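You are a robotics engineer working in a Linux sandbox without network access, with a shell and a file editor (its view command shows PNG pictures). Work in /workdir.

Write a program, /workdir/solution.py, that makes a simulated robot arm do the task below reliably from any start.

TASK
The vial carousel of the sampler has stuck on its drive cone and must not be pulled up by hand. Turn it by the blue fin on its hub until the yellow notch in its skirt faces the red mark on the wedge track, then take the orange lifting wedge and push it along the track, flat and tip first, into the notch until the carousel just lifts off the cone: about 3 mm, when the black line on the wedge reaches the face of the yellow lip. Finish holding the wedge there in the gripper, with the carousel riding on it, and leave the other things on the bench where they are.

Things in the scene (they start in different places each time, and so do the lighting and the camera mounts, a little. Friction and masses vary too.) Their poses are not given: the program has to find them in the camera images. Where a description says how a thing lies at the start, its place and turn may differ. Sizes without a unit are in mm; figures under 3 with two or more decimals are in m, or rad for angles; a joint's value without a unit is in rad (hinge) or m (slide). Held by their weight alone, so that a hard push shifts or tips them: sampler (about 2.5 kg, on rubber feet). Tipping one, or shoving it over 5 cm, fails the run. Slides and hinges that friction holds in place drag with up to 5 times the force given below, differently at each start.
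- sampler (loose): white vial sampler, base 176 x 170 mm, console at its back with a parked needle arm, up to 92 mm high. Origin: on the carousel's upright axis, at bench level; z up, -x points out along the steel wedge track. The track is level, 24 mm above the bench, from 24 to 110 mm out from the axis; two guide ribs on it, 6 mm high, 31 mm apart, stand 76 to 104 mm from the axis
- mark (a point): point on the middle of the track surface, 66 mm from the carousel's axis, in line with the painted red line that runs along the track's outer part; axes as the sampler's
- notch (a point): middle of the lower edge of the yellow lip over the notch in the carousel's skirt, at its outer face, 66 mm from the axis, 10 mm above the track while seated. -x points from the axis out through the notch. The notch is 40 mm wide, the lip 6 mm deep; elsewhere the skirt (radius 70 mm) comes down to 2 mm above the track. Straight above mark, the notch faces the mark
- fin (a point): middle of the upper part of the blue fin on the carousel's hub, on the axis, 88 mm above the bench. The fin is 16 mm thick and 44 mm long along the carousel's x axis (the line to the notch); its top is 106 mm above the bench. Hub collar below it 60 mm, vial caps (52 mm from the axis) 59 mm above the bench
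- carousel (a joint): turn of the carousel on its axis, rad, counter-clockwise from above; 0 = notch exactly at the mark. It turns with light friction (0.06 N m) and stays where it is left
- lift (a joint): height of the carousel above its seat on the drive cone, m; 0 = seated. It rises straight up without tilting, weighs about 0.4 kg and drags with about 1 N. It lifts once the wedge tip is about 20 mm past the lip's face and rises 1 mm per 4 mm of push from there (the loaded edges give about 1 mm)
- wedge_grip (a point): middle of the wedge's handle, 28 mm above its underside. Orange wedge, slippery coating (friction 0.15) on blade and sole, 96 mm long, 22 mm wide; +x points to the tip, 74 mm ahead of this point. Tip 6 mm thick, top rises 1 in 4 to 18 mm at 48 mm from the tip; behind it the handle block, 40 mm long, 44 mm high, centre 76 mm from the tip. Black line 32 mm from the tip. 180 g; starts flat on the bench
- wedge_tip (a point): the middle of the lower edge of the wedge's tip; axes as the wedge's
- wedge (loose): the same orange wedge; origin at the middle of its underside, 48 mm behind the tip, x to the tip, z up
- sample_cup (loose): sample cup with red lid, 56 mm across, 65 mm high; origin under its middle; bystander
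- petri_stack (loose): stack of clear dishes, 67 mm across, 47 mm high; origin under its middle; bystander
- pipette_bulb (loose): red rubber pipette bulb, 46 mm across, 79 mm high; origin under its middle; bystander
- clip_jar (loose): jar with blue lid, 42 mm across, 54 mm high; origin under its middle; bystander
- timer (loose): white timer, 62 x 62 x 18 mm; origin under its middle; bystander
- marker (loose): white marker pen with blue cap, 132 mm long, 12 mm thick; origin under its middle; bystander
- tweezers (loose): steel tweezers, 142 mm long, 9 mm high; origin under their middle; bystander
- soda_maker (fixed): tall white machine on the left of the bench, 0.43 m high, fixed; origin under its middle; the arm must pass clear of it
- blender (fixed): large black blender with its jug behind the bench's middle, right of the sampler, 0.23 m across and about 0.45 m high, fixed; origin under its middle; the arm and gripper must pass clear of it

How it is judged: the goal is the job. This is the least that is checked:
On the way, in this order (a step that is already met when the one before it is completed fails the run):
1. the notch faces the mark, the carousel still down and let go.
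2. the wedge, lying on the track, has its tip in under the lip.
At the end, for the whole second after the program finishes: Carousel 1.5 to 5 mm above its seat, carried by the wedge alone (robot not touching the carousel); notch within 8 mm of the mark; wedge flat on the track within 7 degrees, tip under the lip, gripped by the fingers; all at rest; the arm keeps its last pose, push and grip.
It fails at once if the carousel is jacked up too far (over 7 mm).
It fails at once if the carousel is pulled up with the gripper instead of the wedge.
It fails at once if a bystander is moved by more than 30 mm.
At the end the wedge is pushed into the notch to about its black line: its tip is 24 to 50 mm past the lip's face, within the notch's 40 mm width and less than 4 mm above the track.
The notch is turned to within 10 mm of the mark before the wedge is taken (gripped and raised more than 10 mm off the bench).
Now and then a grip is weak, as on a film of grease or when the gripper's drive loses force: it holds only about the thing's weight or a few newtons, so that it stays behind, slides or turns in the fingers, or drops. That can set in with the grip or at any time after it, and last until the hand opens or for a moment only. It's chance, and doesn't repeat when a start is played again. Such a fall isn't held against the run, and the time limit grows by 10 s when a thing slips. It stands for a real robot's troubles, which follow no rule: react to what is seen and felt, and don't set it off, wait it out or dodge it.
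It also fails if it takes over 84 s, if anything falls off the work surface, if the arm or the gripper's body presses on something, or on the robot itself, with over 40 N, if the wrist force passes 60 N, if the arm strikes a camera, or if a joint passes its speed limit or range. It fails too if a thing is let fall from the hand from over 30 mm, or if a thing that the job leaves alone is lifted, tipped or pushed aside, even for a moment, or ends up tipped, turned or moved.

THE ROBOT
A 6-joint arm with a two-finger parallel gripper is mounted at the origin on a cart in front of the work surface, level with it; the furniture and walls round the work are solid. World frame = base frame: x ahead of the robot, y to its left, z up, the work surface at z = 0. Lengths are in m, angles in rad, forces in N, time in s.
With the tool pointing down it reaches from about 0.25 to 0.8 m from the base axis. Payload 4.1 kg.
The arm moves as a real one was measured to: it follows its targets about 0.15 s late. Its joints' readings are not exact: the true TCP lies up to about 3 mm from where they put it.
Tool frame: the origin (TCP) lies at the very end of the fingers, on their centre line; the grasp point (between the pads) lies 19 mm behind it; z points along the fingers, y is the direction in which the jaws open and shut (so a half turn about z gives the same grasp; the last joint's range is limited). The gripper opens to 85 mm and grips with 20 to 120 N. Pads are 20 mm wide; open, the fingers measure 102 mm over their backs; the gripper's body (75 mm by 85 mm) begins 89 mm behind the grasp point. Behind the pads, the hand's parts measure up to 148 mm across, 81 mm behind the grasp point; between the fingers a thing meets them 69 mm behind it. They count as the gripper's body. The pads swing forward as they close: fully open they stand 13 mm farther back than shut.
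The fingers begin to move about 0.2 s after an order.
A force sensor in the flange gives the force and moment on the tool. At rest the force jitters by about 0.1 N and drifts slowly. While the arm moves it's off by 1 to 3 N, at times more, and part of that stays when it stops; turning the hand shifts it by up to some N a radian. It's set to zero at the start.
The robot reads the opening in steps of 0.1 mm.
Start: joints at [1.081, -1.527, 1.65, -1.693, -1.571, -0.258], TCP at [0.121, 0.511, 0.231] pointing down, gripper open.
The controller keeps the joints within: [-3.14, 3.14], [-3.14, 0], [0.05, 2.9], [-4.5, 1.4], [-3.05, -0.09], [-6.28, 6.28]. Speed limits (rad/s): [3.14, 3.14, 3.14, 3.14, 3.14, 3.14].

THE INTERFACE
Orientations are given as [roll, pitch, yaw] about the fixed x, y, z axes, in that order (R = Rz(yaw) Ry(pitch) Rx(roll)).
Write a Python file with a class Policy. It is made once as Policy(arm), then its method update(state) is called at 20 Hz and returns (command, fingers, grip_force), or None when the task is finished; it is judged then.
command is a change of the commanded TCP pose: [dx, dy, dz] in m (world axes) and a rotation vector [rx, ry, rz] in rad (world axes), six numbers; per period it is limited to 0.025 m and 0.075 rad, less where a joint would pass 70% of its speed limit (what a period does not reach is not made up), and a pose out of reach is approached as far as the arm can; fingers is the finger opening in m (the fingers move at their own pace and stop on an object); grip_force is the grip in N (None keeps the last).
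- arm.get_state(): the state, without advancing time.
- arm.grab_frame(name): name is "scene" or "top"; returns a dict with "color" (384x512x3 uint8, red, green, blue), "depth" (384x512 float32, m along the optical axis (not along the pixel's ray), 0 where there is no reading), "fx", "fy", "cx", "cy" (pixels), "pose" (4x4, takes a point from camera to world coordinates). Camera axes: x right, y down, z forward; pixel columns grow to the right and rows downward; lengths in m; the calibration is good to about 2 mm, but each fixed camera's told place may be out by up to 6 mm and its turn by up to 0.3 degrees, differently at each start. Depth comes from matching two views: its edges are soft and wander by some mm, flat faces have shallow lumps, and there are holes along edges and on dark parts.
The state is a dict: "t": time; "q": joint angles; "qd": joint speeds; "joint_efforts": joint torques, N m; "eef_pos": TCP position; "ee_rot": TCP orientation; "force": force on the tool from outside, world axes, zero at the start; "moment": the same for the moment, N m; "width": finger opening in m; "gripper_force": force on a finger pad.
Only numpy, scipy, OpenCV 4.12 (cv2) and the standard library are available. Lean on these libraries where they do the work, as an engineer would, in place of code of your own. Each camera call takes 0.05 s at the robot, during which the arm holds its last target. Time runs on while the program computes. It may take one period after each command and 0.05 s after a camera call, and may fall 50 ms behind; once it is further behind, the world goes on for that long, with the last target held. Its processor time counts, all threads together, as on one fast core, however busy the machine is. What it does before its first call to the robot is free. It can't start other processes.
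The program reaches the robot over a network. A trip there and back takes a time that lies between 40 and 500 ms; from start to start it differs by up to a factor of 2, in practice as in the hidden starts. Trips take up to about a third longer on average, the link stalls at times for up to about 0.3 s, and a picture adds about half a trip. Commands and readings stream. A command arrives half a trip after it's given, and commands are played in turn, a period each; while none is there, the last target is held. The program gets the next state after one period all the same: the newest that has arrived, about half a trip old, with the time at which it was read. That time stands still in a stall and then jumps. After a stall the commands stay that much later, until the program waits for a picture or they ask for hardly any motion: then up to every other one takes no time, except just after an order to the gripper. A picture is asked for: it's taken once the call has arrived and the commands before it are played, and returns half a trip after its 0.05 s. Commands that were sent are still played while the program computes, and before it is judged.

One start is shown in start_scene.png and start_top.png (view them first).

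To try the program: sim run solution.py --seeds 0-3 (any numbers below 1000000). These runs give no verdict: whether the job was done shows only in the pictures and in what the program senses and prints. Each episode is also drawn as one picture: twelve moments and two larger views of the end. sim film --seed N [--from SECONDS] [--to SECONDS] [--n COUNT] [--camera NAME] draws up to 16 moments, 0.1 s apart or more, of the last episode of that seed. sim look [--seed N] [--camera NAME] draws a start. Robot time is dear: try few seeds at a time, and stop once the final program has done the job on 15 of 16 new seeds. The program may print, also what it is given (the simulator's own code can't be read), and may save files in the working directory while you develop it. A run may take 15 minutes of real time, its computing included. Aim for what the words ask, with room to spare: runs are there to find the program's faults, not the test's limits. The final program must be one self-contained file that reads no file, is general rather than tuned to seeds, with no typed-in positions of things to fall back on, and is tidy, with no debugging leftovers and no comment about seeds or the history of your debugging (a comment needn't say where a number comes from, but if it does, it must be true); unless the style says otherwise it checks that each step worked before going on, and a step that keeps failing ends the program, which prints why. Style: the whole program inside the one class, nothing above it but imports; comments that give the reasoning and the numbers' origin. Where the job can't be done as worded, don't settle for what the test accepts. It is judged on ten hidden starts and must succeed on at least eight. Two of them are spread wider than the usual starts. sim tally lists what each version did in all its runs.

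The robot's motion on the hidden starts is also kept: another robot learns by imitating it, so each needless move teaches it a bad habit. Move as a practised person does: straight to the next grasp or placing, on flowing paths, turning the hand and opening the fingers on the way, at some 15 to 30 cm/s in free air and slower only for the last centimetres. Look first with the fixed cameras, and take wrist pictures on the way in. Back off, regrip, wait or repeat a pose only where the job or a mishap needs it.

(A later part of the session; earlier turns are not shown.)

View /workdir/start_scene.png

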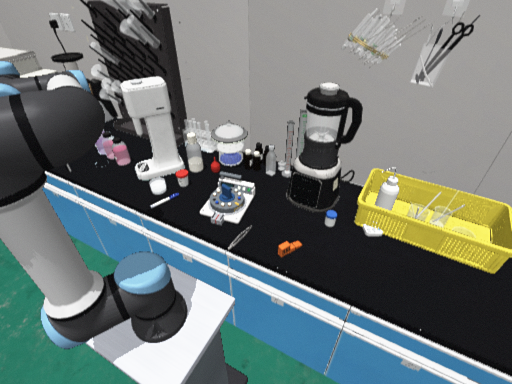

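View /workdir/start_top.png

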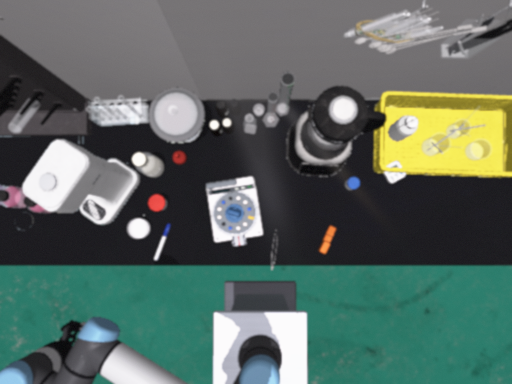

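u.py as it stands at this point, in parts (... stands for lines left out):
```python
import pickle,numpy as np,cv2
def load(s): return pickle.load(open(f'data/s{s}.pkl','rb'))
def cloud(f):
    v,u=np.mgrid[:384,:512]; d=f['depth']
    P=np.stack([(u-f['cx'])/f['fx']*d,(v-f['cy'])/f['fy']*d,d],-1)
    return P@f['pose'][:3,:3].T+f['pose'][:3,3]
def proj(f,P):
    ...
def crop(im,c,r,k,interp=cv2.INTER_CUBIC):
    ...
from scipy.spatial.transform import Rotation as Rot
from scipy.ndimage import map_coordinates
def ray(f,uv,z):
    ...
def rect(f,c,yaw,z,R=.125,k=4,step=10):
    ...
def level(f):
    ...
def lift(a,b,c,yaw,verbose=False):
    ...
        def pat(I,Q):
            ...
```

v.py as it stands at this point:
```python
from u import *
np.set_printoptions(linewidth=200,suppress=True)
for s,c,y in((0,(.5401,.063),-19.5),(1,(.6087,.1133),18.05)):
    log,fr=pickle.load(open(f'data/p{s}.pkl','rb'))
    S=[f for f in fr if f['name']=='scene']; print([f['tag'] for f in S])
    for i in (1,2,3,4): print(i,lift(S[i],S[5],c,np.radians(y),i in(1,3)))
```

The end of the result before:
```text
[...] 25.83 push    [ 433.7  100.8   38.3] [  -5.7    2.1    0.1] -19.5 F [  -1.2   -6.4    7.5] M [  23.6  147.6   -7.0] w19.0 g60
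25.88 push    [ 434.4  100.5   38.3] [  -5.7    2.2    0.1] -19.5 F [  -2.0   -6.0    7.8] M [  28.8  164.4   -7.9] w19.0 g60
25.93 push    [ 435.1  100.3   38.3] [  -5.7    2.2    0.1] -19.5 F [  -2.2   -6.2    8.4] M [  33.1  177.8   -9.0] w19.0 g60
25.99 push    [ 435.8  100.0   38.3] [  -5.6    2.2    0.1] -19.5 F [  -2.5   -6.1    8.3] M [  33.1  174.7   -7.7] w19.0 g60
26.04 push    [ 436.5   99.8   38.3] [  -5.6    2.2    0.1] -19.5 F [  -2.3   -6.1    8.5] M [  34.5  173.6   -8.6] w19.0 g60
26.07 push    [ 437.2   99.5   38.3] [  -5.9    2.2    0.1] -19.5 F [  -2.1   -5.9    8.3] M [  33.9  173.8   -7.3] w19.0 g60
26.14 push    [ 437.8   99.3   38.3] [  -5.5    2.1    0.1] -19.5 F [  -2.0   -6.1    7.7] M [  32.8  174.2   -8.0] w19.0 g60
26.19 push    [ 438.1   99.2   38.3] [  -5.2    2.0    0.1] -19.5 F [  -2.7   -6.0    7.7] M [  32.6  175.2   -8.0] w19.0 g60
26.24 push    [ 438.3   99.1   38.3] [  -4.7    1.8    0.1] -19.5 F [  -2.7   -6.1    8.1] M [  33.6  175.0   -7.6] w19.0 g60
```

```bash
cd /workdir; cat > solution.py <<'E'
import cv2
import numpy as np
from scipy.ndimage import map_coordinates
from scipy.optimize import least_squares
from scipy.spatial.transform import Rotation


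class Policy:
    """Turns the carousel's notch to the mark, then jacks the carousel up with the wedge.

    The job is written as a generator: each yield is one control period, after which update()
    sends what has changed in pos, rot and fingers. The hand's orientation rot has the axes of a
    wedge held in it: x to the tip, y across the jaws, z up the fingers. Units: m, rad, N, s.
    """

    PERIOD = 0.05
    UP = np.array([0.0, 0.0, 1.0])
    TRIES = 5               # a new try takes up to about 12 s, so five fit in the 84 s

    # The sampler, from its description.
    TRACK_Z = 0.024
    LIP_R = 0.066
    SKIRT_R = 0.070
    CAP_R = 0.052
    FIN_TOP = 0.106
    FIN_THICK = 0.016
    # The marks on the carousel, measured in the pictures: (radius, degrees from the notch, height).
    POINTER = (0.0583, 0, 0.048)
    BLUE_CAPS = ((CAP_R, 30, 0.056), (CAP_R, 150, 0.056), (CAP_R, 270, 0.056))
    NOTCH_TOLERANCE = np.radians(4)     # 4.6 mm at the lip, of the 8 mm allowed

    # The wedge, from its description, as two convex parts; origin on the sole under wedge_grip.
    TIP = 0.074
    WEDGE_WIDE = 0.022
    BLADE = np.array([(x, y, z) for y in (-0.011, 0.011)
                      for x, z in ((0.074, 0), (0.074, 0.006), (0.026, 0.018), (0, 0.018), (0, 0))])
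    HANDLE = np.array([(x, y, z) for x in (-0.022, 0.018) for y in (-0.011, 0.011) for z in (0, 0.044)])
    CORNERS = np.vstack([BLADE, HANDLE])
    BLACK_LINE = 0.032
    SLOPE = 0.25
    LIFT = 0.003

    # The hand.
    GRIP = 60.0             # the stiffest carousel (0.3 N m) needs 15 N on pads 20 mm wide
    FIN_GRIP_Z = 0.075      # fingertips 15 mm clear of the collar, 31 mm of pad on the fin
    WEDGE_GRIP_Z = 0.014    # fingertips above the sole: 8 mm clear of the guide ribs
    OPEN = 0.044            # 11 mm of room on each side of the wedge, 14 mm beside the fin

    def __init__(self, arm):
        self.arm = arm
        self.state = None
        self.pos = self.rot = self.sent_pos = self.sent_rot = None
        self.fingers = self.OPEN
        self.cameras = {}           # corrected camera poses
        self.axis = None            # foot of the carousel's axis
        self.heading = None         # direction of the sampler's x axis, in which the wedge is pushed
        self.obstacles = None       # points on all that stands on the bench
        self.bare = None            # top picture, and each pixel's distance from things and edges
        self.seated = None          # scene picture of the carousel before it is lifted
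        self.job = self.run()

    def update(self, state):
        self.state = state
        if self.pos is None:
            self.pos = np.array(state["eef_pos"], float)
            self.rot = Rotation.from_euler("xyz", state["ee_rot"]) * Rotation.from_euler("x", np.pi)
        self.sent_pos, self.sent_rot = self.pos, self.rot
        try:
            next(self.job)
        except StopIteration:
            return None
        except RuntimeError as reason:
            print(f"Stopped: {reason}")
            return None
        turn = (self.rot * self.sent_rot.inv()).as_rotvec()
        return np.r_[self.pos - self.sent_pos, turn], self.fingers, self.GRIP

    # ------------------------------------------------------------------ the job

    def run(self):
        top, scene = self.look("top"), self.look("scene")
        sampler = self.find_sampler(top)
        if sampler is None:
            raise RuntimeError("the sampler is not to be seen")
        self.axis, self.heading, notch = sampler
        self.reconcile_cameras(scene, notch)
        wedge = self.find_wedge(top, scene, fallen=False)
        self.map_bench(top, wedge)

        for _ in range(self.TRIES):
            yield from self.turn_carousel(notch)
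            yield from self.reach_wedge(wedge)
            # The arm has now uncovered the sampler: check it from above while the fingers close.
            sampler = self.find_sampler(self.look("top"))
            if sampler is None:
                break       # hidden after all; the scene camera's check of the notch stands
            self.axis, self.heading, notch = sampler
            if abs(notch) < self.NOTCH_TOLERANCE:
                break
            print(f"The notch is {np.degrees(notch):.0f} degrees off: back to the fin")
            yield from self.open_fingers()
        else:
            raise RuntimeError("the notch does not stay at the mark")

        for _ in range(self.TRIES):
            trouble = yield from self.use_wedge(wedge)
            if not trouble:
                return
            print(f"Taking the wedge again: {trouble}")
            wedge = yield from self.recover_wedge()
            yield from self.reach_wedge(wedge)
        raise RuntimeError(f"the wedge could not be put to work: {trouble}")

    def turn_carousel(self, notch):
        """Turns the notch, now at the given angle from the mark, to the mark and lets go."""
        for _ in range(self.TRIES):
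            yield from self.travel(self.axis + self.FIN_GRIP_Z * self.UP,
                                   self.nearer_grasp(self.yaw(self.heading + notch)), 0.055 * self.UP)
            self.fingers = 0.0
            unloaded = yield from self.await_grip(self.FIN_THICK)
            if self.holds(self.FIN_THICK):
                start = self.pos
                for _, rot in self.path([(start, 1.0, 1.0)], self.yaw(self.heading)):
                    self.rot = rot
                    self.give_way(unloaded, start)
                    yield
                if self.holds(self.FIN_THICK):
                    # The fin has centred the hand: that is where the axis lies by the arm's own
                    # readings, which is what the wedge needs to pass between the ribs.
                    self.axis = self.axis + self.pos - start
                    for pose in self.cameras.values():
                        pose[:3, 3] += self.pos - start
            self.fingers = max(self.OPEN, self.state["width"] + 0.02)
            yield
            notch = self.wrap(self.find_pointer(self.look("scene"), self.axis) - self.heading)
            yield from self.open_fingers()
            if abs(notch) < self.NOTCH_TOLERANCE:
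                return
            print(f"Taking the fin again: the notch is {np.degrees(notch):.0f} degrees off")
        raise RuntimeError("the carousel does not turn to the mark")

    def give_way(self, unloaded, start):
        """Eases the hand towards the place where it does not push the fin sideways."""
        # The wrist's moment tells a side load far better than its force, which shifts by several
        # newtons as the hand turns. Hand and fin were measured to give about 1 mm per 3 N m. Adding
        # that to the position read at the same instant keeps the link's delay out of the loop.
        moment = self.state["moment"] - unloaded
        easy = self.state["eef_pos"][:2] + np.array([-moment[1], moment[0]]) / 3000
        easy = np.clip(easy, start[:2] - 0.006, start[:2] + 0.006)
        self.pos = self.pos + 0.25 * np.r_[easy - self.pos[:2], 0]

    def reach_wedge(self, wedge):
        """Brings the fingers round the handle and orders them shut."""
        pos, rot = wedge
        up = rot.apply(self.UP)
        self.fingers = self.OPEN
        yield from self.travel(pos + self.WEDGE_GRIP_Z * up, self.nearer_grasp(rot), 0.055 * up)
        self.fingers = 0.0
        yield

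    def use_wedge(self, wedge):
        """From the grip to the lifted carousel. Like its steps, returns what went wrong, or None."""
        yield from self.await_grip(self.WEDGE_WIDE)
        if self.slipping():
            return "the grip is not firm"
        if self.in_notch(*wedge):
            return (yield from self.trim_lift())
        if wedge[1].apply(self.UP)[2] < 0.999 or wedge[0][2] > 0:
            # Taken from a slanting rest it cannot sit true in the hand; the bench will level it.
            yield from self.follow(self.path([(self.pos + 0.03 * self.UP, 0.1, 1.0)], self.level(self.rot)))
            return "it did not lie flat"
        return ((yield from self.carry()) or (yield from self.land())
                or (yield from self.push()) or (yield from self.trim_lift()))

    def carry(self):
        """Brings the wedge over the track, its tip 10 mm short of the lip, 3 mm above the ribs."""
        rot = self.yaw(self.heading)
        goal = self.axis + rot.apply([-self.LIP_R - 0.010 - self.TIP, 0, self.TRACK_Z + 0.009 + self.WEDGE_GRIP_Z])
        # Coming in from the track's outer end keeps the tip away from the skirt.
        yield from self.travel(goal, rot, rot.apply([-0.018, 0, 0.009]), loaded=True)
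        if self.slipping():
            return "it slipped on the way"
        self.seated = self.look("scene")
        pos, rot, seen = self.see_in_hand(self.seated)
        shift = pos + rot.apply(self.CORNERS) - self.held() - self.rot.apply(self.CORNERS)
        if not seen or np.abs(shift).max() > 0.007:
            return "it has shifted in the fingers"
        return None

    def land(self):
        """Lowers the wedge until the wrist feels the track."""
        nominal = self.TRACK_Z + self.WEDGE_GRIP_Z
        loads = []
        while self.pos[2] > nominal - 0.006:
            if self.slipping():
                return "it slipped over the track"
            # The readings come some 0.3 s after the commands, so the first six are of the arm at rest.
            loads.append(self.state["force"][2])
            if len(loads) > 6 and min(loads[-2:]) - np.median(loads[:6]) > 1.5:
                height = self.state["eef_pos"][2]
                self.pos = np.r_[self.pos[:2], height]
                return "it hangs low in the fingers" if height > nominal + 0.004 else None
            # The contact was measured at about 10 N/mm; 4 mm/s keeps the overrun to about 1 mm.
            speed = np.interp(self.pos[2] - nominal, [0.002, 0.005, 0.009], [0.004, 0.025, 0.012])
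            self.pos = self.pos - speed * self.PERIOD * self.UP
            yield
        return "it did not meet the track"

    def push(self):
        """Slides the wedge in until, by the feel of it, the carousel has risen by LIFT."""
        ahead, left, _ = self.rot.as_matrix().T
        goal, onset, speed, sliding = self.BLACK_LINE, None, 0.0, []
        while (rest := goal - self.depth(self.pos)) > 0.0001:
            depth, moment = self.depth(self.state["eef_pos"]), self.state["moment"] @ left
            # The blade meets the lip 16 mm in; up to 10 mm there is only the track's friction.
            if depth < 0.010:
                sliding.append(moment)
            load = moment - np.median(sliding[-12:])      # about 0.3 N m per newton of push
            if self.slipping():
                if depth < 0:
                    return "it slipped on the track"
                goal = 0.020        # snug under the lip, where it stays put when the fingers open
            elif load > (1.5 if depth < 0.010 else 5.0):
                return "its way is blocked"
            elif depth >= 0.010 and load > 0.25:
                # Before the carousel rises, edges and fingers give: measured, 1 mm of push per 0.22 N m.
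                onset = onset or depth - load / 220
                goal = min(onset + min(load / 220, 0.010) + self.LIFT / self.SLOPE, self.BLACK_LINE + 0.007)
            speed = min(speed + 0.005, 0.02, 0.004 + 5 * rest)
            self.pos = self.pos + speed * self.PERIOD * ahead
            yield
        return None

    def trim_lift(self):
        """Checks wedge and lift with the scene camera and corrects the push if need be."""
        for _ in range(self.TRIES):
            yield from self.settle()
            scene = self.look("scene")
            if self.slipping():
                return "it slipped in the notch"
            pos, rot, seen = self.see_in_hand(scene, self.TRACK_Z)
            # The pads may be 8 mm ahead of their place before they start to leave the handle.
            if not seen or np.linalg.norm(pos - self.held()) > 0.008:
                return "it has shifted in the fingers"
            depth, lift = self.depth(pos), self.measure_lift(scene)
            if lift is None:
                raise RuntimeError(f"the wedge is {depth * 1000:.0f} mm in, but the lift is not to be seen")
            if abs(lift - self.LIFT) < 0.0009:
                print(f"Done: the wedge is {depth * 1000:.0f} mm in, the carousel {lift * 1000:.1f} mm up")
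                return None
            # Once the carousel rides on the blade, its height tells the rest of the push best.
            # 41 mm deep it is 5.3 mm up at most, well short of the 7 mm that does harm.
            rest = (self.LIFT - lift) / self.SLOPE if lift > 0.0005 else max(self.BLACK_LINE - depth, 0.008)
            goal = self.pos + self.rot.apply([min(rest, 0.041 - depth), 0, 0])
            yield from self.follow(self.path([(goal, 0.02, 1.0)], blend=0.3), self.slipping)
        raise RuntimeError(f"the carousel stays {lift * 1000:.1f} mm up with the wedge {depth * 1000:.0f} mm in")

    # ------------------------------------------------------------------ after a mishap

    def recover_wedge(self):
        """Lets go of the wedge where it will lie still, and returns its pose."""
        floor = self.TRACK_Z if self.in_notch(self.held(), self.rot) else 0.0
        if not floor and not self.empty():
            yield from self.set_down()
        lost = self.empty()
        yield from self.open_fingers()
        if not lost:
            pos, rot, seen = self.see_in_hand(self.look("scene"), floor)
            if seen:
                return pos, rot
        # Raised, the hand is out of the scene camera's way; drawn in, out of the top camera's.
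        reach = np.linalg.norm(self.pos[:2])
        aside = np.r_[self.pos[:2] * max(reach - 0.12, 0.28) / reach, 0.18]
        yield from self.follow(self.path([(np.r_[self.pos[:2], 0.09], 0.15, 0.0), (aside, 0.25, 1.0)],
                                         self.level(self.rot)))
        return self.find_wedge(self.look("top"), self.look("scene"), fallen=True)

    def set_down(self):
        """Takes the wedge to the nearest bare bench and lowers it to within 3 mm of it."""
        legs, start = [], self.pos
        if np.linalg.norm((self.pos - self.axis)[:2]) < 0.17 and self.depth(self.pos) > -0.015:
            # Back out between the ribs until the tip is past the track's end, 44 mm from the lip.
            start = self.pos + self.rot.apply([-0.050 - self.depth(self.pos), 0, 0.002])
            legs.append((start, 0.1, 0.0))
        spot = self.bare_spot(start)
        # It may hang lower than it was gripped, so stop with the sole 20 mm up and look.
        low = np.r_[spot, min(start[2], self.WEDGE_GRIP_Z + 0.020)]
        legs += [(np.r_[spot, start[2]], 0.15, 0.0), (low, 0.1, 0.0)]
        yield from self.follow(self.path(legs, blend=0.3), self.empty)
        if self.empty() or self.pos[2] < self.WEDGE_GRIP_Z + 0.003:
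            return
        pos, rot, _ = self.see_in_hand(self.look("scene"))
        gap = np.clip((pos + rot.apply(self.CORNERS))[:, 2].min() - 0.003, 0, self.pos[2] - self.WEDGE_GRIP_Z)
        limit = self.state["force"][2] + 5
        yield from self.follow(self.path([(self.pos - gap * self.UP, 0.025, 0.0)], blend=0.3),
                               lambda: self.empty() or self.state["force"][2] > limit)

    def bare_spot(self, near):
        """The nearest place for the hand at which the wedge has 25 mm of bare bench round its spine."""
        spots = near[:2] + np.mgrid[-25:26, -25:26].reshape(2, -1).T * 0.01
        spine = self.rot.apply(np.outer(np.linspace(-0.022, self.TIP - 0.01, 7), [1, 0, 0]))
        room = self.sample(*self.bare, np.pad(spots, ((0, 0), (0, 1)))[:, None] + spine).min(1)
        return spots[np.argmin(np.linalg.norm(spots - near[:2], axis=1) + (room < 0.025))]

    # ------------------------------------------------------------------ the hand

    def holds(self, thickness):
        """A sound grip reads the ordered force and, as the pads give, about 3 mm under size."""
        return (-0.006 < self.state["width"] - thickness < 0.001
                and self.state["gripper_force"] > 0.6 * self.GRIP)

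    def slipping(self):
        return not self.holds(self.WEDGE_WIDE)

    def empty(self):
        return self.state["width"] < 0.012

    def held(self):
        """Where the wedge's origin is if it sits in the hand as it should."""
        return self.pos - self.WEDGE_GRIP_Z * self.rot.apply(self.UP)

    def depth(self, grip):
        """How far past the lip's face the tip is, for a wedge on the track with its handle there."""
        return self.yaw(-self.heading).apply(grip - self.axis)[0] + self.TIP + self.LIP_R

    def in_notch(self, pos, rot):
        """Whether a wedge lies on the track so far under the lip that it cannot tip out."""
        tip = self.yaw(-self.heading).apply(pos + rot.apply([self.TIP, 0, 0]) - self.axis)
        return tip[0] > 0.012 - self.LIP_R and abs(tip[1]) < 0.012 and abs(tip[2] - self.TRACK_Z) < 0.006

    def await_grip(self, thickness):
        """Waits for the closing fingers; returns the wrist's moment just before they touched."""
        moment, deadline = self.state["moment"], self.state["t"] + 1.6
        while not self.holds(thickness) and self.state["t"] < deadline:
            if self.state["width"] > thickness + 0.012:
                moment = self.state["moment"]
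            else:
                deadline = min(deadline, self.state["t"] + 0.4)     # a sound grip builds up in 0.2 s
            yield
        return moment

    def open_fingers(self):
        """Opens the hand and waits until it is seen to be open, so that nothing is pulled up."""
        self.fingers = max(self.fingers, self.OPEN)
        deadline = self.state["t"] + 3.0
        while self.state["width"] < self.WEDGE_WIDE + 0.004 or self.state["gripper_force"] > 2:
            if self.state["t"] > deadline:
                raise RuntimeError("the fingers do not come free")
            if self.state["gripper_force"] > 2:
                self.fingers = max(self.fingers, min(self.state["width"] + 0.015, 0.085))
            yield

    def nearer_grasp(self, rot):
        """The jaws are symmetric: renames the hand's axes by a half turn if rot is nearer so."""
        if (rot * self.rot.inv()).magnitude() > (rot * self.yaw(np.pi) * self.rot.inv()).magnitude():
            self.rot, self.sent_rot = self.rot * self.yaw(np.pi), self.sent_rot * self.yaw(np.pi)
        return rot

    # ------------------------------------------------------------------ motion

    def path(self, legs, rot=None, blend=0.6):
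        """Poses, one per period, along legs of (point, speed, share of the turn to rot done there).

        Smoothing over blend seconds rounds the corners and eases the start and the stop.
        """
        turn = np.zeros(3) if rot is None else (rot * self.rot.inv()).as_rotvec()
        knots, times = [np.r_[self.pos, 0.0]], [0.0]
        for point, speed, share in legs:
            step = np.r_[point, share] - knots[-1]
            turning = step[3] * np.linalg.norm(turn) / 0.9      # 0.9 rad/s, of the 1.5 allowed
            times.append(times[-1] + max(np.linalg.norm(step[:3]) / speed, turning, 0.001))
            knots.append(knots[-1] + step)
        window = np.hanning(round(blend / self.PERIOD) + 2)[1:-1]
        ticks = np.arange(2 - len(window), times[-1] / self.PERIOD + len(window)) * self.PERIOD
        smooth = np.array([np.convolve(np.interp(ticks, times, values), window / window.sum(), "valid")
                           for values in np.transpose(knots)]).T
        return [(row[:3], Rotation.from_rotvec(row[3] * turn) * self.rot) for row in smooth]

    def follow(self, path, alarm=None):
        """Plays a path; on an alarm it brakes along it, within two more of its steps."""
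        for pos, rot in path:
            if alarm and alarm():
                step = pos - self.pos
                for share in (0.75, 0.5, 0.25):
                    self.pos = self.pos + share * step
                    yield
                return
            self.pos, self.rot = pos, rot
            yield

    def settle(self):
        """Waits out the 0.15 s by which the arm lags; a picture asked for then shows it arrived."""
        for _ in range(3):
            yield

    def travel(self, goal, rot, approach, loaded=False):
        """One flowing move: up, across by the straightest clear way, and in from goal + approach."""
        if np.linalg.norm(goal - self.pos) < 0.025:     # the fingers are already round the thing
            yield from self.follow(self.path([(goal, 0.06, 1.0)], rot, blend=0.3))
            return
        # The wedge is carried low, so that it has not far to fall if it slips. Empty fingers rise
        # out of the 31 mm by which they overlap fin or handle, unless they are high up already.
        start = self.pos + (0.028 if loaded else 0.048 if self.pos[2] < self.FIN_TOP else 0) * self.UP
        end = goal + approach
        cruise, arrival = (0.24, 0.05) if loaded else (0.28, 0.11)
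        inward = -np.r_[(start + end)[:2], 0] / np.linalg.norm((start + end)[:2])
        routes = []
        for bow, arch in ((0, 0), (0.02, 0), (0, 0.02), (0.04, 0), (0.06, 0), (0.03, 0.04), (0.1, 0), (0.08, 0.06)):
            bulge = bow * inward + arch * self.UP
            across = [(start + s * (end - start) + 4 * s * (1 - s) * bulge, cruise, s) for s in np.arange(1, 9) / 8]
            path = self.path([(start, 0.13, 0.0), *across, (goal, arrival, 1.0)], rot)
            routes.append((self.grazes(path, loaded), path))
            if routes[-1][0] == 0:
                break
        yield from self.follow(min(routes, key=lambda route: route[0])[1], self.slipping if loaded else None)

    def grazes(self, path, loaded):
        """Counts the obstacle points that the hand comes too near, but for those near its two ends."""
        # Upright cylinders (distance ahead of the TCP, radius, bottom above the TCP) round the
        # fingers, the hand's 148 mm wide body and the wedge, with about 10 mm to spare.
        parts = [(0, 0.042, -0.010), (0, 0.085, 0.045)]
        if loaded:
            parts += [(ahead, 0.022, -0.022) for ahead in (-0.010, 0.025, 0.063)]
        poses = path[::2] + path[-1:]
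        tcp = np.array([pos for pos, _ in poses])
        forward = Rotation.concatenate([rot for _, rot in poses]).apply([1, 0, 0])
        points = self.obstacles[np.all((self.obstacles[:, :2] > tcp[:, :2].min(0) - 0.09)
                                       & (self.obstacles[:, :2] < tcp[:, :2].max(0) + 0.09), axis=1)]
        hit = False
        for ahead, radius, bottom in parts:
            x, y, z = points.T[:, None] - (tcp + ahead * forward).T[:, :, None]
            hit = hit | ((x * x + y * y < radius ** 2) & (z > bottom))
        return np.count_nonzero(hit.any(0) & ~hit[0] & ~hit[-1])

    # ------------------------------------------------------------------ the cameras

    def look(self, name):
        frame = dict(self.arm.grab_frame(name))
        self.state = self.arm.get_state()
        if name not in self.cameras:
            self.cameras[name] = frame["pose"] = np.array(frame["pose"], float)
            self.calibrate(frame)
        frame["pose"] = self.cameras[name]
        frame["rgb"] = cv2.split(frame["color"].astype(np.float32))
        return frame

    def calibrate(self, frame):
        """Corrects the told pose, which can be 10 mm out at the bench; the ribs leave only 4.5 mm."""
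        pose = frame["pose"]
        # Tilt and height: the dark bench and the cart's top round the robot are the plane z = 0.
        points = self.cloud(frame)
        reach = np.linalg.norm(points[..., :2], axis=-1)
        dark = frame["color"][::2, ::2].max(-1) < 90
        flat = (np.abs(points[..., 2]) < 0.02) & (reach < 0.95) & (dark | (reach < 0.2))
        points = points[cv2.erode(flat.astype(np.uint8), np.ones((3, 3))) > 0]
        if len(points) < 300:
            raise RuntimeError("a camera does not see the bench")
        terms = np.c_[points[:, :2] - pose[:2, 3], np.ones(len(points))]
        keep = np.ones(len(points), bool)
        for _ in range(3):
            plane = np.linalg.lstsq(terms[keep], points[keep, 2], rcond=None)[0]
            error = points[:, 2] - terms @ plane
            keep = np.abs(error) < 2.5 * error[keep].std()
        pose[:3, :3] = Rotation.from_rotvec([-plane[1], plane[0], 0]).as_matrix() @ pose[:3, :3]
        pose[2, 3] -= plane[2]
        # Place: the robot's round black foot (radius measured in the pictures) is centred on the
        # origin. Only on the camera's side is its rim seen against the cart.
        outward = self.ring(1.0, np.arctan2(pose[1, 3], pose[0, 3]) + np.linspace(-1.3, 1.3, 60), 0.0)
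        for search in (0.020, 0.009):
            rim, found = self.edges(frame, 0.075 * outward, outward, search)
            if found.sum() > 30:
                pose[:2, 3] -= least_squares(lambda centre: np.linalg.norm(rim[found, :2] - centre, axis=1) - 0.075,
                                             [0.0, 0.0], loss="soft_l1", f_scale=0.0005).x

    def reconcile_cameras(self, scene, notch):
        """Splits the cameras' remaining disagreement about the carousel's marks between them."""
        expected, seen = self.carousel_marks(scene, self.axis, self.heading + notch)
        gap = np.median(seen - expected, axis=0)        # the median, as the fin may hide one cap
        self.cameras["scene"][:3, 3] -= gap / 2
        self.cameras["top"][:3, 3] += gap / 2
        self.axis = self.axis + gap / 2

    def map_bench(self, top, wedge):
        """Notes what stands on the bench, other than the wedge, and where the bench is bare."""
        points = self.cloud(top)
        height = cv2.medianBlur(np.where(top["depth"][::2, ::2] > 0, points[..., 2], 0).astype(np.float32), 3)
        others = np.ones(top["depth"].shape, np.uint8)
        outline = self.project(top, wedge[0] + wedge[1].apply(self.CORNERS))
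        cv2.fillConvexPoly(others, cv2.convexHull(outline.round().astype(np.int32)), 0)
        others = cv2.erode(others, np.ones((9, 9))) > 0
        # The arm itself lies within 0.22 m of the line from its base to its hand.
        hand = self.pos[:2]
        along = np.clip(points[..., :2] @ hand / (hand @ hand), 0, 1)
        off_arm = np.linalg.norm(points[..., :2] - along[..., None] * hand, axis=-1) > 0.22
        solid = (height > 0.03) & (np.abs(points[..., 2] - height) < 0.02) & others[::2, ::2] & off_arm
        # Depth rounds off the carousel's rim, so that is added from its known size.
        rim = self.axis + self.ring(self.SKIRT_R, np.radians(np.arange(0, 360, 5)), 0.059)
        self.obstacles = np.vstack([np.c_[points[solid, :2], height[solid]], rim])
        # Flat things such as the tweezers are lost in the depth's noise, but lighter than the bench.
        light = cv2.morphologyEx(top["color"].max(-1), cv2.MORPH_TOPHAT, np.ones((31, 31))) > 25
        level = np.kron(np.abs(height) < 0.015, np.ones((2, 2), bool))
        bare = ((level & ~light) | ~others).astype(np.uint8)
        self.bare = top, cv2.distanceTransform(bare, cv2.DIST_L2, 3) * top["pose"][2, 3] / top["fx"]

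    # ------------------------------------------------------------------ seeing the sampler

    def find_sampler(self, top):
        """Returns (axis, heading, angle of the notch from the mark), or None if it is not seen."""
        red, green, blue = top["rgb"]
        bluish = (blue - red > 20) & (blue > 1.3 * red) & (blue > green)
        _, _, stats, centres = cv2.connectedComponentsWithStats(bluish.astype(np.uint8))
        # The hub covers about 280 pixels; of such blue blobs it is the one with the marks round it.
        for centre in centres[(stats[:, cv2.CC_STAT_AREA] > 170) & (stats[:, cv2.CC_STAT_AREA] < 500)]:
            axis = self.at_height(top, centre, 0.06) * [1, 1, 0]
            angle = self.find_pointer(top, axis)
            for _ in range(2):
                expected, seen = self.carousel_marks(top, axis, angle)
                fit = least_squares(lambda x: (self.yaw(x[2]).apply(expected - axis) + axis
                                               + [x[0], x[1], 0] - seen).ravel(), np.zeros(3))
                axis, angle = axis + [fit.x[0], fit.x[1], 0], angle + fit.x[2]
            heading = self.find_heading(top, axis) if np.abs(fit.fun).max() < 0.0025 else None
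            if heading is not None:
                return axis, heading, self.wrap(angle - heading)
        return None

    def find_pointer(self, frame, axis):
        """Direction of the carousel's x axis, which points away from the yellow pointer on it."""
        red, green, blue = frame["rgb"]
        radius, _, height = self.POINTER
        angles = np.radians(np.arange(360))
        yellow = self.sample(frame, np.minimum(red, green) - blue, axis + self.ring(-radius, angles, height))
        offsets = self.wrap(angles - angles[yellow.argmax()])
        weights = np.maximum(yellow - 0.5 * yellow.max(), 1e-6) * (np.abs(offsets) < 0.2)
        return angles[yellow.argmax()] + np.average(offsets, weights=weights)

    def carousel_marks(self, frame, axis, angle):
        """Where the pointer and the three blue caps are expected, and where they are seen."""
        red, green, blue = frame["rgb"]
        tints = [np.minimum(red, green) - blue] + [blue - green] * 3
        expected, seen = [], []
        for (radius, degrees, height), tint in zip((self.POINTER, *self.BLUE_CAPS), tints):
            expected.append(axis + self.ring(-radius, angle + np.radians(degrees), height))
            centre = self.project(frame, expected[-1])
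            grid = np.mgrid[-3:4, -3:4][::-1]
            for _ in range(3):
                patch = cv2.getRectSubPix(tint, (7, 7), tuple(centre)) * (np.hypot(*grid) < 3.3)
                weights = np.maximum(patch - 0.35 * patch.max(), 1e-6)
                centre = centre + (grid * weights).sum((1, 2)) / weights.sum()
            seen.append(self.at_height(frame, centre, height))
        return np.array(expected), np.array(seen)

    def find_heading(self, top, axis):
        """The sampler's x direction: roughly from the red line, exactly from its base's long sides."""
        red, green, _ = top["rgb"]
        angles = np.radians(np.arange(360))
        line = axis + np.array([self.ring(-radius, angles, self.TRACK_Z) for radius in np.linspace(0.082, 0.104, 8)])
        heading = angles[self.sample(top, red - green, line).min(0).argmax()]
        # The base is 170 mm wide and, by the depth pictures, about 18 mm high.
        x, side = np.tile(np.linspace(-0.075, 0.05, 20), 2), np.repeat([1.0, -1.0], 20)
        for _ in range(2):
            rot = self.yaw(heading)
            rim, found = self.edges(top, axis + rot.apply(np.c_[x, 0.085 * side, 0 * x + 0.018]),
                                    rot.apply(np.outer(side, [0, -1, 0])), 0.012)
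            if found.sum() < 15:
                return None
            outside = (rot.inv().apply(rim - axis)[:, 1] - 0.085 * side)[found]
            terms = np.c_[x, side > 0, side < 0][found]
            heading += least_squares(lambda c: terms @ c - outside, np.zeros(3), loss="soft_l1", f_scale=0.0005).x[0]
        return self.wrap(heading)

    def measure_lift(self, scene):
        """The carousel's rise since the seated picture, or None if too little of it is seen.

        3 mm is only 0.6 pixel, but small patches match to a tenth of a pixel. Those that the hand
        or its shadow has changed match badly and are left out.
        """
        stations = self.heading + np.radians(np.arange(0, 360, 30))
        near_side = np.arctan2(*(scene["pose"][:2, 3] - self.axis[:2])[::-1]) + np.linspace(-1.2, 1.2, 9)
        spots = self.axis + np.vstack([self.ring(self.CAP_R, stations, 0.055),      # vials
                                       self.ring(0.068, near_side, 0.046),          # top of the skirt
                                       self.ring(0.030, near_side[::2], 0.055)])    # hub collar
        lifts = np.arange(-0.003, 0.009, 0.0001)
        patches = []
        for frame, heights in ((self.seated, [0.0]), (scene, lifts)):
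            centres = self.project(scene, spots[:, None] + np.outer(heights, self.UP))
            u, v = np.moveaxis(centres[:, :, None] + np.mgrid[-2:3, -2:3].reshape(2, -1).T, -1, 0)
            patch = np.stack([map_coordinates(cv2.GaussianBlur(plane, (0, 0), 0.7), [v, u], order=1)
                              for plane in frame["rgb"]], -1)
            patch = patch - patch.mean(2, keepdims=True)
            patches.append(patch / (np.linalg.norm(patch, axis=(2, 3), keepdims=True) + 1e-6))
        match = (patches[0] * patches[1]).sum((2, 3))
        good = match.max(1) > 0.97
        return np.median(lifts[match.argmax(1)][good]) if good.sum() >= 3 else None

    # ------------------------------------------------------------------ seeing the wedge

    @staticmethod
    def orange(frame):
        """How orange each pixel is, 0 to 1; red things lack the green, yellow ones the red."""
        red, green, blue = frame["rgb"]
        return np.clip((red - green) / 50, 0, 1) * ((green - blue > 0.25 * (red - green)) & (green < 0.82 * red))

    def find_wedge(self, top, scene, fallen):
        """The wedge's pose from both cameras; a fallen one may lean on something or lie on its side."""
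        count, labels, stats, _ = cv2.connectedComponentsWithStats((self.orange(top) > 0.7).astype(np.uint8))
        if count < 2 or stats[1:, cv2.CC_STAT_AREA].max() < 60:     # all of it is about 250 pixels
            raise RuntimeError("the wedge is not to be seen")
        blob = np.argwhere(labels == 1 + stats[1:, cv2.CC_STAT_AREA].argmax())[:, ::-1]
        points = self.at_height(top, blob, 0.02)
        middle = points.mean(0)
        along = np.linalg.svd(points - middle, full_matrices=False)[2][0]
        flat, free = [1, 1, 0, 0, 0, 10], [1, 1, 1, 10, 10, 10]
        fits = []
        for roll in (0, -np.pi / 2, np.pi / 2) if fallen else (0,):
            for end in (0, np.pi):
                rot = Rotation.from_euler("xz", [roll, np.arctan2(along[1], along[0]) + end])
                pos = np.r_[(middle - rot.apply([0.022, 0, 0.016]))[:2], -rot.apply(self.CORNERS)[:, 2].min()]
                fits.append(self.fit_wedge([top, scene], pos, rot, free if fallen else flat))
        pos, rot, misfit = min(fits, key=lambda fit: fit[2])
        if fallen and rot.apply(self.UP)[2] > 0.99:     # within 8 degrees: leaning tilts it by over 11
            floor = self.TRACK_Z if self.in_notch(pos, rot) else 0.0
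            if abs(pos[2] - floor) < 0.007:
                pos, rot, misfit = self.fit_wedge([top, scene], np.r_[pos[:2], floor], self.level(rot), flat)
        if misfit > 0.2:
            raise RuntimeError("the way the wedge lies cannot be made out")
        return pos, rot

    def see_in_hand(self, scene, floor=None):
        """Pose of the wedge between the fingers (flat at height floor, if given), and whether it is there."""
        if floor is None:       # held between flat pads it can slide and pitch, little else
            pos, freedom = self.held(), [0.003, 0.002, 0.005, 0, 0.1, 0]
        else:
            pos, freedom = np.r_[self.pos[:2], floor], [0.02, 0.005, 0, 0, 0, 0.03]
        pos, rot, misfit = self.fit_wedge([scene], pos, self.rot, freedom, in_hand=True)
        return pos, rot, misfit < 0.2

    def fit_wedge(self, frames, pos, rot, freedom, in_hand=False):
        """Fits the wedge's outline to the orange in the frames; returns (pos, rot, misfit).

        freedom tells how far it may plausibly shift along and turn about its own axes. The misfit
        is the wrongly covered area as a share of the orange area.
        """
        hidden = []
        if in_hand:     # the pad on the camera's side, and the hand from the pads' upper end upward
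            side = np.sign(self.rot.inv().apply(frames[0]["pose"][:3, 3] - self.pos)[1])
            pad = [(x, side * y, z) for x in (-0.015, 0.015) for y in (0.009, 0.022) for z in (-0.004, 0.05)]
            body = [(i * x, j * y, z) for i in (-1, 1) for j in (-1, 1)
                    for x, y, z in ((0.016, 0.03, 0.034), (0.025, 0.075, 0.075), (0.05, 0.075, 0.2))]
            hidden += [self.pos + self.rot.apply(part) for part in (pad, body)]
        if self.in_notch(pos, rot):     # the part of the blade under the carousel
            hidden.append(self.axis + self.yaw(self.heading).apply(
                [(x, y, z) for x in (-0.069, 0) for y in (-0.03, 0.03) for z in (self.TRACK_Z, 0.05)]))
        views = []
        for frame in frames:
            orange = self.orange(frame)
            mask = cv2.dilate(self.cover(frame, [pos + rot.apply(self.CORNERS)]), np.ones((15, 15))) > 0
            mask &= (self.cover(frame, hidden) == 0) | (orange > 0.9)
            views.append((frame, np.argwhere(mask)[:, ::-1].astype(float), orange[mask]))
        freedom = np.array(freedom, float)
        loose = freedom > 0

        def moved(x):
            change = np.zeros(6)
            change[loose] = x[:loose.sum()]
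            return pos + rot.apply(change[:3]), rot * Rotation.from_rotvec(change[3:])

        def residuals(x):
            at, turned = moved(x)
            errors = [x[:loose.sum()] / freedom[loose] * 0.3, x[loose.sum():] - 0.5]
            # Blur and glare swell the outline by up to a pixel, so that is fitted too, per camera.
            for (frame, pixels, seen), swell in zip(views, x[loose.sum():]):
                distance = np.minimum(*[self.outside(self.project(frame, at + turned.apply(part)), pixels)
                                        for part in (self.BLADE, self.HANDLE)])
                errors.append(0.5 - 0.5 * np.tanh((distance - swell) / 0.7) - seen)
            return np.concatenate(errors)

        scale = np.r_[np.repeat([0.003, 0.08], 3)[loose], np.ones(len(views))]      # about a pixel each
        fit = least_squares(residuals, np.r_[np.zeros(loose.sum()), np.full(len(views), 0.5)],
                            x_scale=scale, ftol=0.002, max_nfev=25)
        return (*moved(fit.x), 2 * fit.cost / max(sum(seen.sum() for _, _, seen in views), 1e-6))

    # ------------------------------------------------------------------ geometry

    @staticmethod
    def wrap(angle):
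        return (angle + np.pi) % (2 * np.pi) - np.pi

    @staticmethod
    def yaw(angle):
        return Rotation.from_rotvec([0.0, 0.0, angle])

    def level(self, rot):
        ahead = rot.apply([1, 0, 0])
        return self.yaw(np.arctan2(ahead[1], ahead[0]))

    @staticmethod
    def ring(radius, angles, height):
        return np.stack([radius * np.cos(angles), radius * np.sin(angles), np.full(np.shape(angles), height)], -1)

    @staticmethod
    def project(frame, points):
        local = (points - frame["pose"][:3, 3]) @ frame["pose"][:3, :3]
        return local[..., :2] / local[..., 2:] * (frame["fx"], frame["fy"]) + (frame["cx"], frame["cy"])

    @staticmethod
    def rays(frame, pixels):
        plane = (pixels - np.array([frame["cx"], frame["cy"]])) / (frame["fx"], frame["fy"])
        return plane @ frame["pose"][:3, :2].T + frame["pose"][:3, 2]

    def at_height(self, frame, pixels, height):
        """The points at a known height seen in those pixels, which is more exact than the depth."""
        rays, eye = self.rays(frame, pixels), frame["pose"][:3, 3]
        return eye + rays * (height - eye[2]) / rays[..., 2:]

    def cloud(self, frame):
        """The world points of every other pixel; those without depth fall on the camera itself."""
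        rows, columns = frame["depth"].shape
        pixels = np.stack(np.meshgrid(np.arange(0, columns, 2), np.arange(0, rows, 2)), -1)
        return frame["pose"][:3, 3] + self.rays(frame, pixels) * frame["depth"][::2, ::2, None]

    def sample(self, frame, image, points):
        pixels = self.project(frame, points)
        return map_coordinates(image, [pixels[..., 1], pixels[..., 0]], order=1, output=float)

    def cover(self, frame, solids):
        """Mask of the pixels covered by convex solids, each given by its corners."""
        mask = np.zeros(frame["depth"].shape, np.uint8)
        for corners in solids:
            cv2.fillConvexPoly(mask, cv2.convexHull(self.project(frame, corners).round().astype(np.int32)), 1)
        return mask

    @staticmethod
    def outside(corners, pixels):
        """How far the pixels lie outside the corners' convex hull; negative inside it."""
        hull = corners[cv2.convexHull(corners.astype(np.float32), returnPoints=False)[:, 0]]
        sides = np.roll(hull, -1, axis=0) - hull
        normals = sides[:, ::-1] * (1, -1) / np.linalg.norm(sides, axis=1, keepdims=True)
        return (normals @ pixels.T - (hull * normals).sum(1, keepdims=True)).max(0)

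    def edges(self, frame, points, normals, search):
        """Moves points along their normals onto a dark-to-light edge; also tells where there is one."""
        steps = np.arange(-search, search, 0.0005)
        grey = self.sample(frame, frame["color"][..., 1], points[:, None] + steps[:, None] * normals[:, None])
        # The blurred edge lies within 5 mm (10 steps) of the steepest place, and the light share of
        # that stretch tells where.
        first = np.argmax(grey[:, 13:-7] - grey[:, 7:-13], axis=1)
        stretch = np.take_along_axis(grey, first[:, None] + np.arange(21), axis=1)
        dark, light = stretch[:, 0], stretch[:, -1]
        share = (stretch.mean(1) - dark) / np.maximum(light - dark, 1)
        offsets = steps[first + 10] + (0.5 - share) * 21 * 0.0005
        return points + offsets[:, None] * normals, (light - dark > 40) & (light > 1.8 * dark)
E
python3 - <<'E'
s=open('/workdir/solution.py').read()
s=s.replace('''        others = np.ones(top["depth"].shape, np.uint8)
        outline = self.project(top, wedge[0] + wedge[1].apply(self.CORNERS))
        cv2.fillConvexPoly(others, cv2.convexHull(outline.round().astype(np.int32)), 0)
        others = cv2.erode(others, np.ones((9, 9))) > 0
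''','''        others = cv2.dilate(self.cover(top, [wedge[0] + wedge[1].apply(self.CORNERS)]), np.ones((9, 9))) == 0
''')
open('/workdir/solution.py','w').write(s)
E
cat > off.py <<'E'
import pickle,time,numpy as np,cv2
from solution import Policy
np.set_printoptions(precision=1,suppress=True,linewidth=200)
class Arm:
    def __init__(s,d): s.d=d
    def grab_frame(s,n): return s.d[n][0]
    def get_state(s): return s.d['st']
class P(Policy):
    def fit_wedge(s,fr,pos,rot,*a,**k):
        t=time.process_time(); r=super().fit_wedge(fr,pos,rot,*a,**k)
        print('  fit',r[0]*1e3,r[1].as_euler('xyz',True),'d',rot.inv().apply(r[0]-pos)*1e3,'mis %.3f  %.0fms'%(r[2],1e3*(time.process_time()-t))); return r
    def grazes(s,*a):
        r=super().grazes(*a); print('  graze',r); return r
if __name__=='__main__':
  ims=[]
  for s in range(4):
    d=pickle.load(open(f'data/s{s}.pkl','rb')); p=P(Arm(d)); t=time.process_time(); p.update(d['st'])
    print(s,p.axis*1e3,np.degrees(p.heading),len(p.obstacles),'cpu',time.process_time()-t)
    im=d['top'][0]['color'][:,:,::-1].copy(); im[p.bare[1]>.025]+=np.array([0,50,0],np.uint8)
    for u,v in p.project(p.bare[0],p.obstacles).round().astype(int): im[min(v,383),min(u,511)]=(0,0,255)
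    ims.append(im)
    if s<2:
        log,fr=pickle.load(open(f'data/p{s}.pkl','rb'))
        for f in fr[2:]:
            if f['name']!='scene': continue
            d['scene']=[f]; g=p.look('scene'); p.pos=f['st']['eef_pos']; p.rot=p.yaw(f['st']['ee_rot'][2]); print(f['tag'])
            if f['tag']=='turn': print(np.degrees(p.wrap(p.find_pointer(g,p.axis)-p.heading)))
            else: p.see_in_hand(g,{'closew':0.,'carry':None}.get(f['tag'],.024))
            if f['tag']=='carry': p.seated=g
            if f['tag']=='end': t=time.process_time(); print('lift',p.measure_lift(g),time.process_time()-t)
  cv2.imwrite('a.png',np.vstack([np.hstack(ims[:2]),np.hstack(ims[2:])]))
E
OMP_NUM_THREADS=1 OPENBLAS_NUM_THREADS=1 python3 off.py
```

View /workdir/a.png

```text
  fit [ 521.3 -372.7    0. ] [   0.     0.  -173.3] d [-4.   1.8  0. ] mis 0.221  21ms
  fit [ 471.4 -377.3    0. ] [0.  0.  2.1] d [-2.   0.9  0. ] mis 0.038  20ms
  graze 0
0 [541.3  63.6   0. ] -19.619277143323394 18473 cpu 0.13722430600000002
turn
-0.49629751748902845
closew
  fit [ 472.4 -380.5    0. ] [0.  0.  3.4] d [ 1.5 -2.6  0. ] mis 0.012  10ms
carry
  fit [400.9 111.5  35.1] [ -0.   -0.2 -19.5] d [ 4.7 -0.8 -0.8] mis 0.033  9ms
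back
  fit [400.2 111.2  24. ] [  0.    0.  -17.9] d [ 3.9 -1.4  0. ] mis 0.042  9ms
end
  fit [441.5  96.3  24. ] [  0.    0.  -19.4] d [ 4.3 -1.8  0. ] mis 0.019  8ms
lift 0.002449999999999991 0.012456391999999927
  fit [ 420.7 -226.2    0. ] [   0.     0.  -166.8] d [-1.9  0.6  0. ] mis 0.177  25ms
  fit [ 373.8 -236.3    0. ] [ 0.   0.  10.7] d [-2.   1.9  0. ] mis 0.040  27ms
  graze 0
1 [608.5 114.2   0. ] 18.080862127308055 17712 cpu 0.14401871200000005
turn
0.301757559426422
closew
  fit [ 374.1 -239.1    0. ] [ 0.   0.  12.9] d [-0.  -0.7  0. ] mis 0.010  13ms
carry
  fit [477.5  58.8  42.5] [ 0.   6.8 18. ] d [ 10.3 -11.3   6.5] mis 7506543.391  19ms
back
  fit [510.3  73.   24. ] [ 0.   0.  18.4] d [45.9 -7.8  0. ] mis 785673.832  22ms
end
  fit [557.7  89.4  24. ] [ 0.   0.  18.3] d [52.1 -7.   0. ] mis 937296.090  20ms
lift -5.204170427930421e-18 0.030358045000000056
  fit [ 434.  -443.5    0. ] [  0.    0.  143.7] d [-2.6  1.3  0. ] mis 0.347  19ms
  fit [ 396.4 -416.2    0. ] [  0.    0.  -38.1] d [0.2 0.5 0. ] mis 0.035  16ms
  graze 0
2 [589.7  85.6   0. ] -16.61847645406562 18032 cpu 0.11719301300000007
  fit [ 400.7 -247.1    0. ] [   0.     0.  -167.6] d [-1.9  0.2  0. ] mis 0.198  18ms
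  fit [ 353.4 -256.5    0. ] [0.  0.  9.6] d [-2.3  2.   0. ] mis 0.047  19ms
  graze 0
3 [558.1  26.9   0. ] 3.293073840811906 18034 cpu 0.10824816900000012
```

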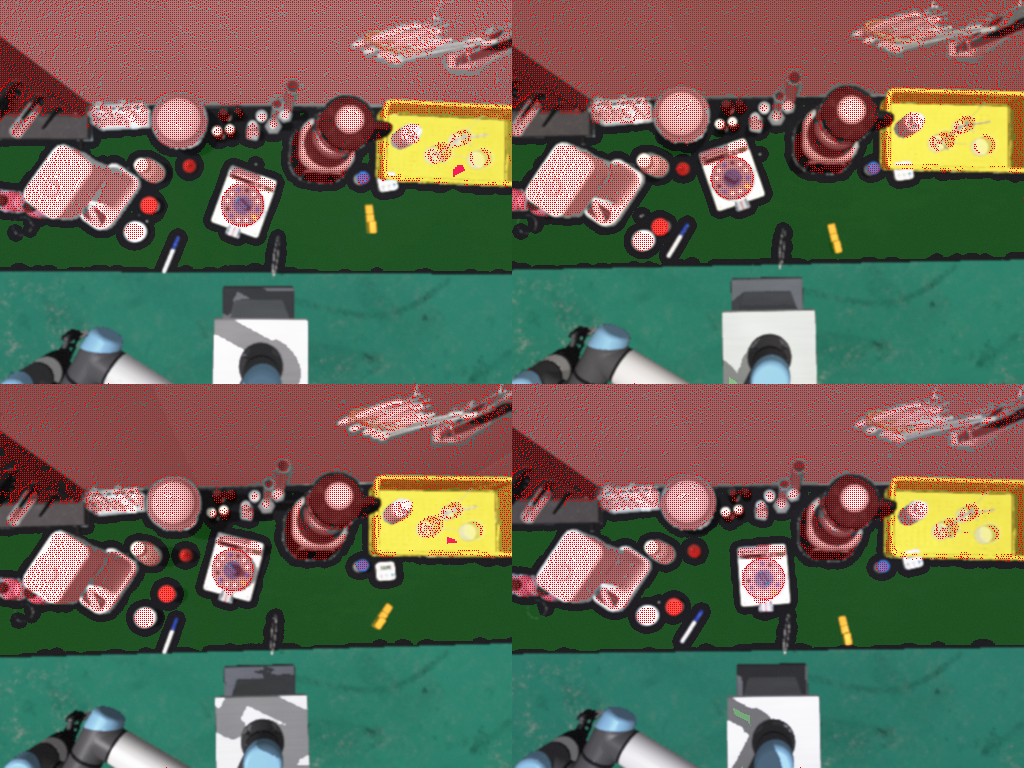

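```bash
cd /workdir; cat > dev_tail.py <<'E'

import pickle,time
np.set_printoptions(precision=1,suppress=True,linewidth=200)
class Policy(Core):
    def __init__(s,arm): super().__init__(arm); s.log=[]; s.frames=[]; s.tag=''; s.tl=[]
    def stack(s):
        g=s.job; n=[]
        while g is not None and hasattr(g,'gi_code'): n.append(g.gi_code.co_name); g=g.gi_yieldfrom
        return n
    def inject(s,r): return r
    def update(s,st):
        r=super().update(st); n=[x for x in s.stack() if x not in('follow','settle')]
        tag=n[-1] if n[-1]!='travel' else '>'+n[-2]
        if tag!=s.tag: s.tl.append('%s %.1f'%(tag[:8],st['t'])); s.n=0
        s.tag=tag; s.n+=1
        s.log.append(dict(st,cmd=s.pos.copy(),tag=s.tag,fingers=s.fingers))
        if r is None:
            print('  ',', '.join(s.tl)); k='data/r_%d.pkl'%(int(time.time()*10)%1000000); print('  ',k)
            pickle.dump((s.log,s.frames),open(k,'wb')); return r
        return s.inject(r)
    def look(s,n):
        f=super().look(n); s.frames.append(dict({k:v for k,v in f.items() if k!='rgb'},pose=f['pose'].copy(),name=n,tag=s.tag,st=s.state,pos=s.pos,rot=s.rot.as_quat(),axis=s.axis,heading=s.heading)); return f
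    def fit_wedge(s,fr,pos,rot,*a,**k):
        r=super().fit_wedge(fr,pos,rot,*a,**k)
        if k or r[2]<.15: print('  fit',r[0]*1e3,r[1].as_euler('xyz',True),'d',rot.inv().apply(r[0]-pos)*1e3,'mis %.3f'%r[2])
        return r
    def grazes(s,*a):
        r=super().grazes(*a)
        if r: print('  graze',r,s.tag)
        return r
    def find_sampler(s,t):
        r=super().find_sampler(t); print('  sampler',r and (r[0]*1e3,np.degrees(r[1:]))); return r
    def measure_lift(s,f):
        r=super().measure_lift(f); print('  lift',r and round(r*1e3,2),'cmd depth %.1f z %.1f'%(s.depth(s.pos)*1e3,s.pos[2]*1e3)); return r
E
cat > mk.sh <<'E'
sed 's/^class Policy:/class Core:/' solution.py | cat - dev_tail.py $1 > dev.py
E
sh mk.sh; sim run dev.py --seeds 0-3
```

```text
seed 0: ran (19.65 s)
  peaks (forces smoothed over 0.04 s; joint_speed as a share of its limit): {'wrist_N': 14.35, 'joint_speed': 0.28}
  printed:
      sampler (array([541.1,  63. ,   0. ]), array([-19.6,  63.6]))
      fit [ 471.5 -377.4    0. ] [0.  0.  2.2] d [-1.9  0.8  0. ] mis 0.038
      sampler (array([539.9,  64.8,   0. ]), array([-19.6,   0.3]))
      graze 2 await_grip
      fit [399.7 114.7  32.1] [ -0.    0.  -19.6] d [ 1.1 -0.1 -0.9] mis 0.026
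      fit [442.8  98.3  24. ] [  0.    0.  -20.2] d [ 1.  -1.1  0. ] mis 0.028
      lift 2.9 cmd depth 36.2 z 38.3
    Done: the wedge is 37 mm in, the carousel 2.9 mm up
       >turn_ca 0.0, await_gr 3.8, turn_car 4.5, open_fin 6.3, >reach_w 6.8, reach_we 9.8, await_gr 9.9, >carry 10.5, land 13.8, push 15.3, trim_lif 17.8, run 17.9
       data/r_181935.pkl
seed 1: ran (17.57 s, 0.07 s of it while the program computed)
  peaks (forces smoothed over 0.04 s; joint_speed as a share of its limit): {'wrist_N': 9.82, 'joint_speed': 0.28}
  printed:
      sampler (array([609.9, 113.6,   0. ]), array([18.1, 42.1]))
      fit [ 373.7 -236.3    0. ] [ 0.   0.  10.6] d [-2.2  1.9  0. ] mis 0.039
      sampler (array([607.7, 114.8,   0. ]), array([18.2,  0.4]))
      fit [465.3  67.   30.3] [ 0.  -1.1 18.2] d [-0.2 -1.1 -2.7] mis 0.021
      fit [506.6  80.3  24. ] [ 0.   0.  18.3] d [-1.6 -1.2  0. ] mis 0.026
      lift 3.8 cmd depth 34.8 z 38.7
    Done: the wedge is 33 mm in, the carousel 3.8 mm up
       >turn_ca 0.0, await_gr 3.8, turn_car 4.3, open_fin 5.8, >reach_w 6.2, reach_we 9.1, await_gr 9.2, >carry 9.6, land 12.1, push 13.4, trim_lif 15.8, run 16.0
       data/r_181918.pkl
seed 2: ran (19.52 s, 0.08 s of it while the program computed)
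  peaks (forces smoothed over 0.04 s; joint_speed as a share of its limit): {'wrist_N': 9.62, 'joint_speed': 0.28}
  printed:
      sampler (array([590.2,  85.1,   0. ]), array([-16.6,  54.6]))
      fit [ 396.4 -416.2    0. ] [  0.    0.  -38.1] d [0.1 0.2 0. ] mis 0.035
      sampler (array([590. ,  86.1,   0. ]), array([-16.6,  -0.1]))
      fit [446.7 129.1  31.7] [  0.    0.3 -16.6] d [ 0.4  0.1 -1.3] mis 0.032
      fit [488.8 115.5  24. ] [  0.    0.  -16.6] d [-0.  -0.9  0. ] mis 0.036
      lift 2.85 cmd depth 34.7 z 38.4
    Done: the wedge is 35 mm in, the carousel 2.8 mm up
       >turn_ca 0.0, await_gr 3.8, turn_car 4.4, open_fin 6.1, >reach_w 6.5, reach_we 9.9, await_gr 9.9, >carry 10.4, land 13.9, push 15.3, trim_lif 17.7, run 17.9
       data/r_181952.pkl
seed 3: ran (17.11 s, 0.07 s of it while the program computed)
  peaks (forces smoothed over 0.04 s; joint_speed as a share of its limit): {'wrist_N': 11.01, 'joint_speed': 0.28}
  printed:
      sampler (array([559. ,  26.5,   0. ]), array([ 3.3, 32.8]))
      fit [ 353.4 -256.5    0. ] [0.  0.  9.5] d [-2.3  2.   0. ] mis 0.049
      sampler (array([558.2,  26.7,   0. ]), array([3.3, 0.2]))
      fit [407.8  17.6  29.2] [ 0.  -0.4  3.3] d [-0.7 -0.4 -3.8] mis 0.031
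      fit [451.7  19.1  24. ] [0. 0. 2.] d [-2.8 -1.5 -0. ] mis 0.028
      lift 2.75 cmd depth 36.1 z 41.3
    Done: the wedge is 33 mm in, the carousel 2.7 mm up
       >turn_ca 0.0, await_gr 4.0, turn_car 4.6, open_fin 5.8, >reach_w 6.2, reach_we 8.9, await_gr 9.0, >carry 9.5, land 11.9, push 12.8, trim_lif 15.3, run 15.4
       data/r_181924.pkl
seed 0 drawn, picture: /workdir/pics/film_10_0.png
seed 1 drawn, picture: /workdir/pics/film_10_1.png
seed 2 drawn, picture: /workdir/pics/film_10_2.png
seed 3 drawn, picture: /workdir/pics/film_10_3.png
4 run
```

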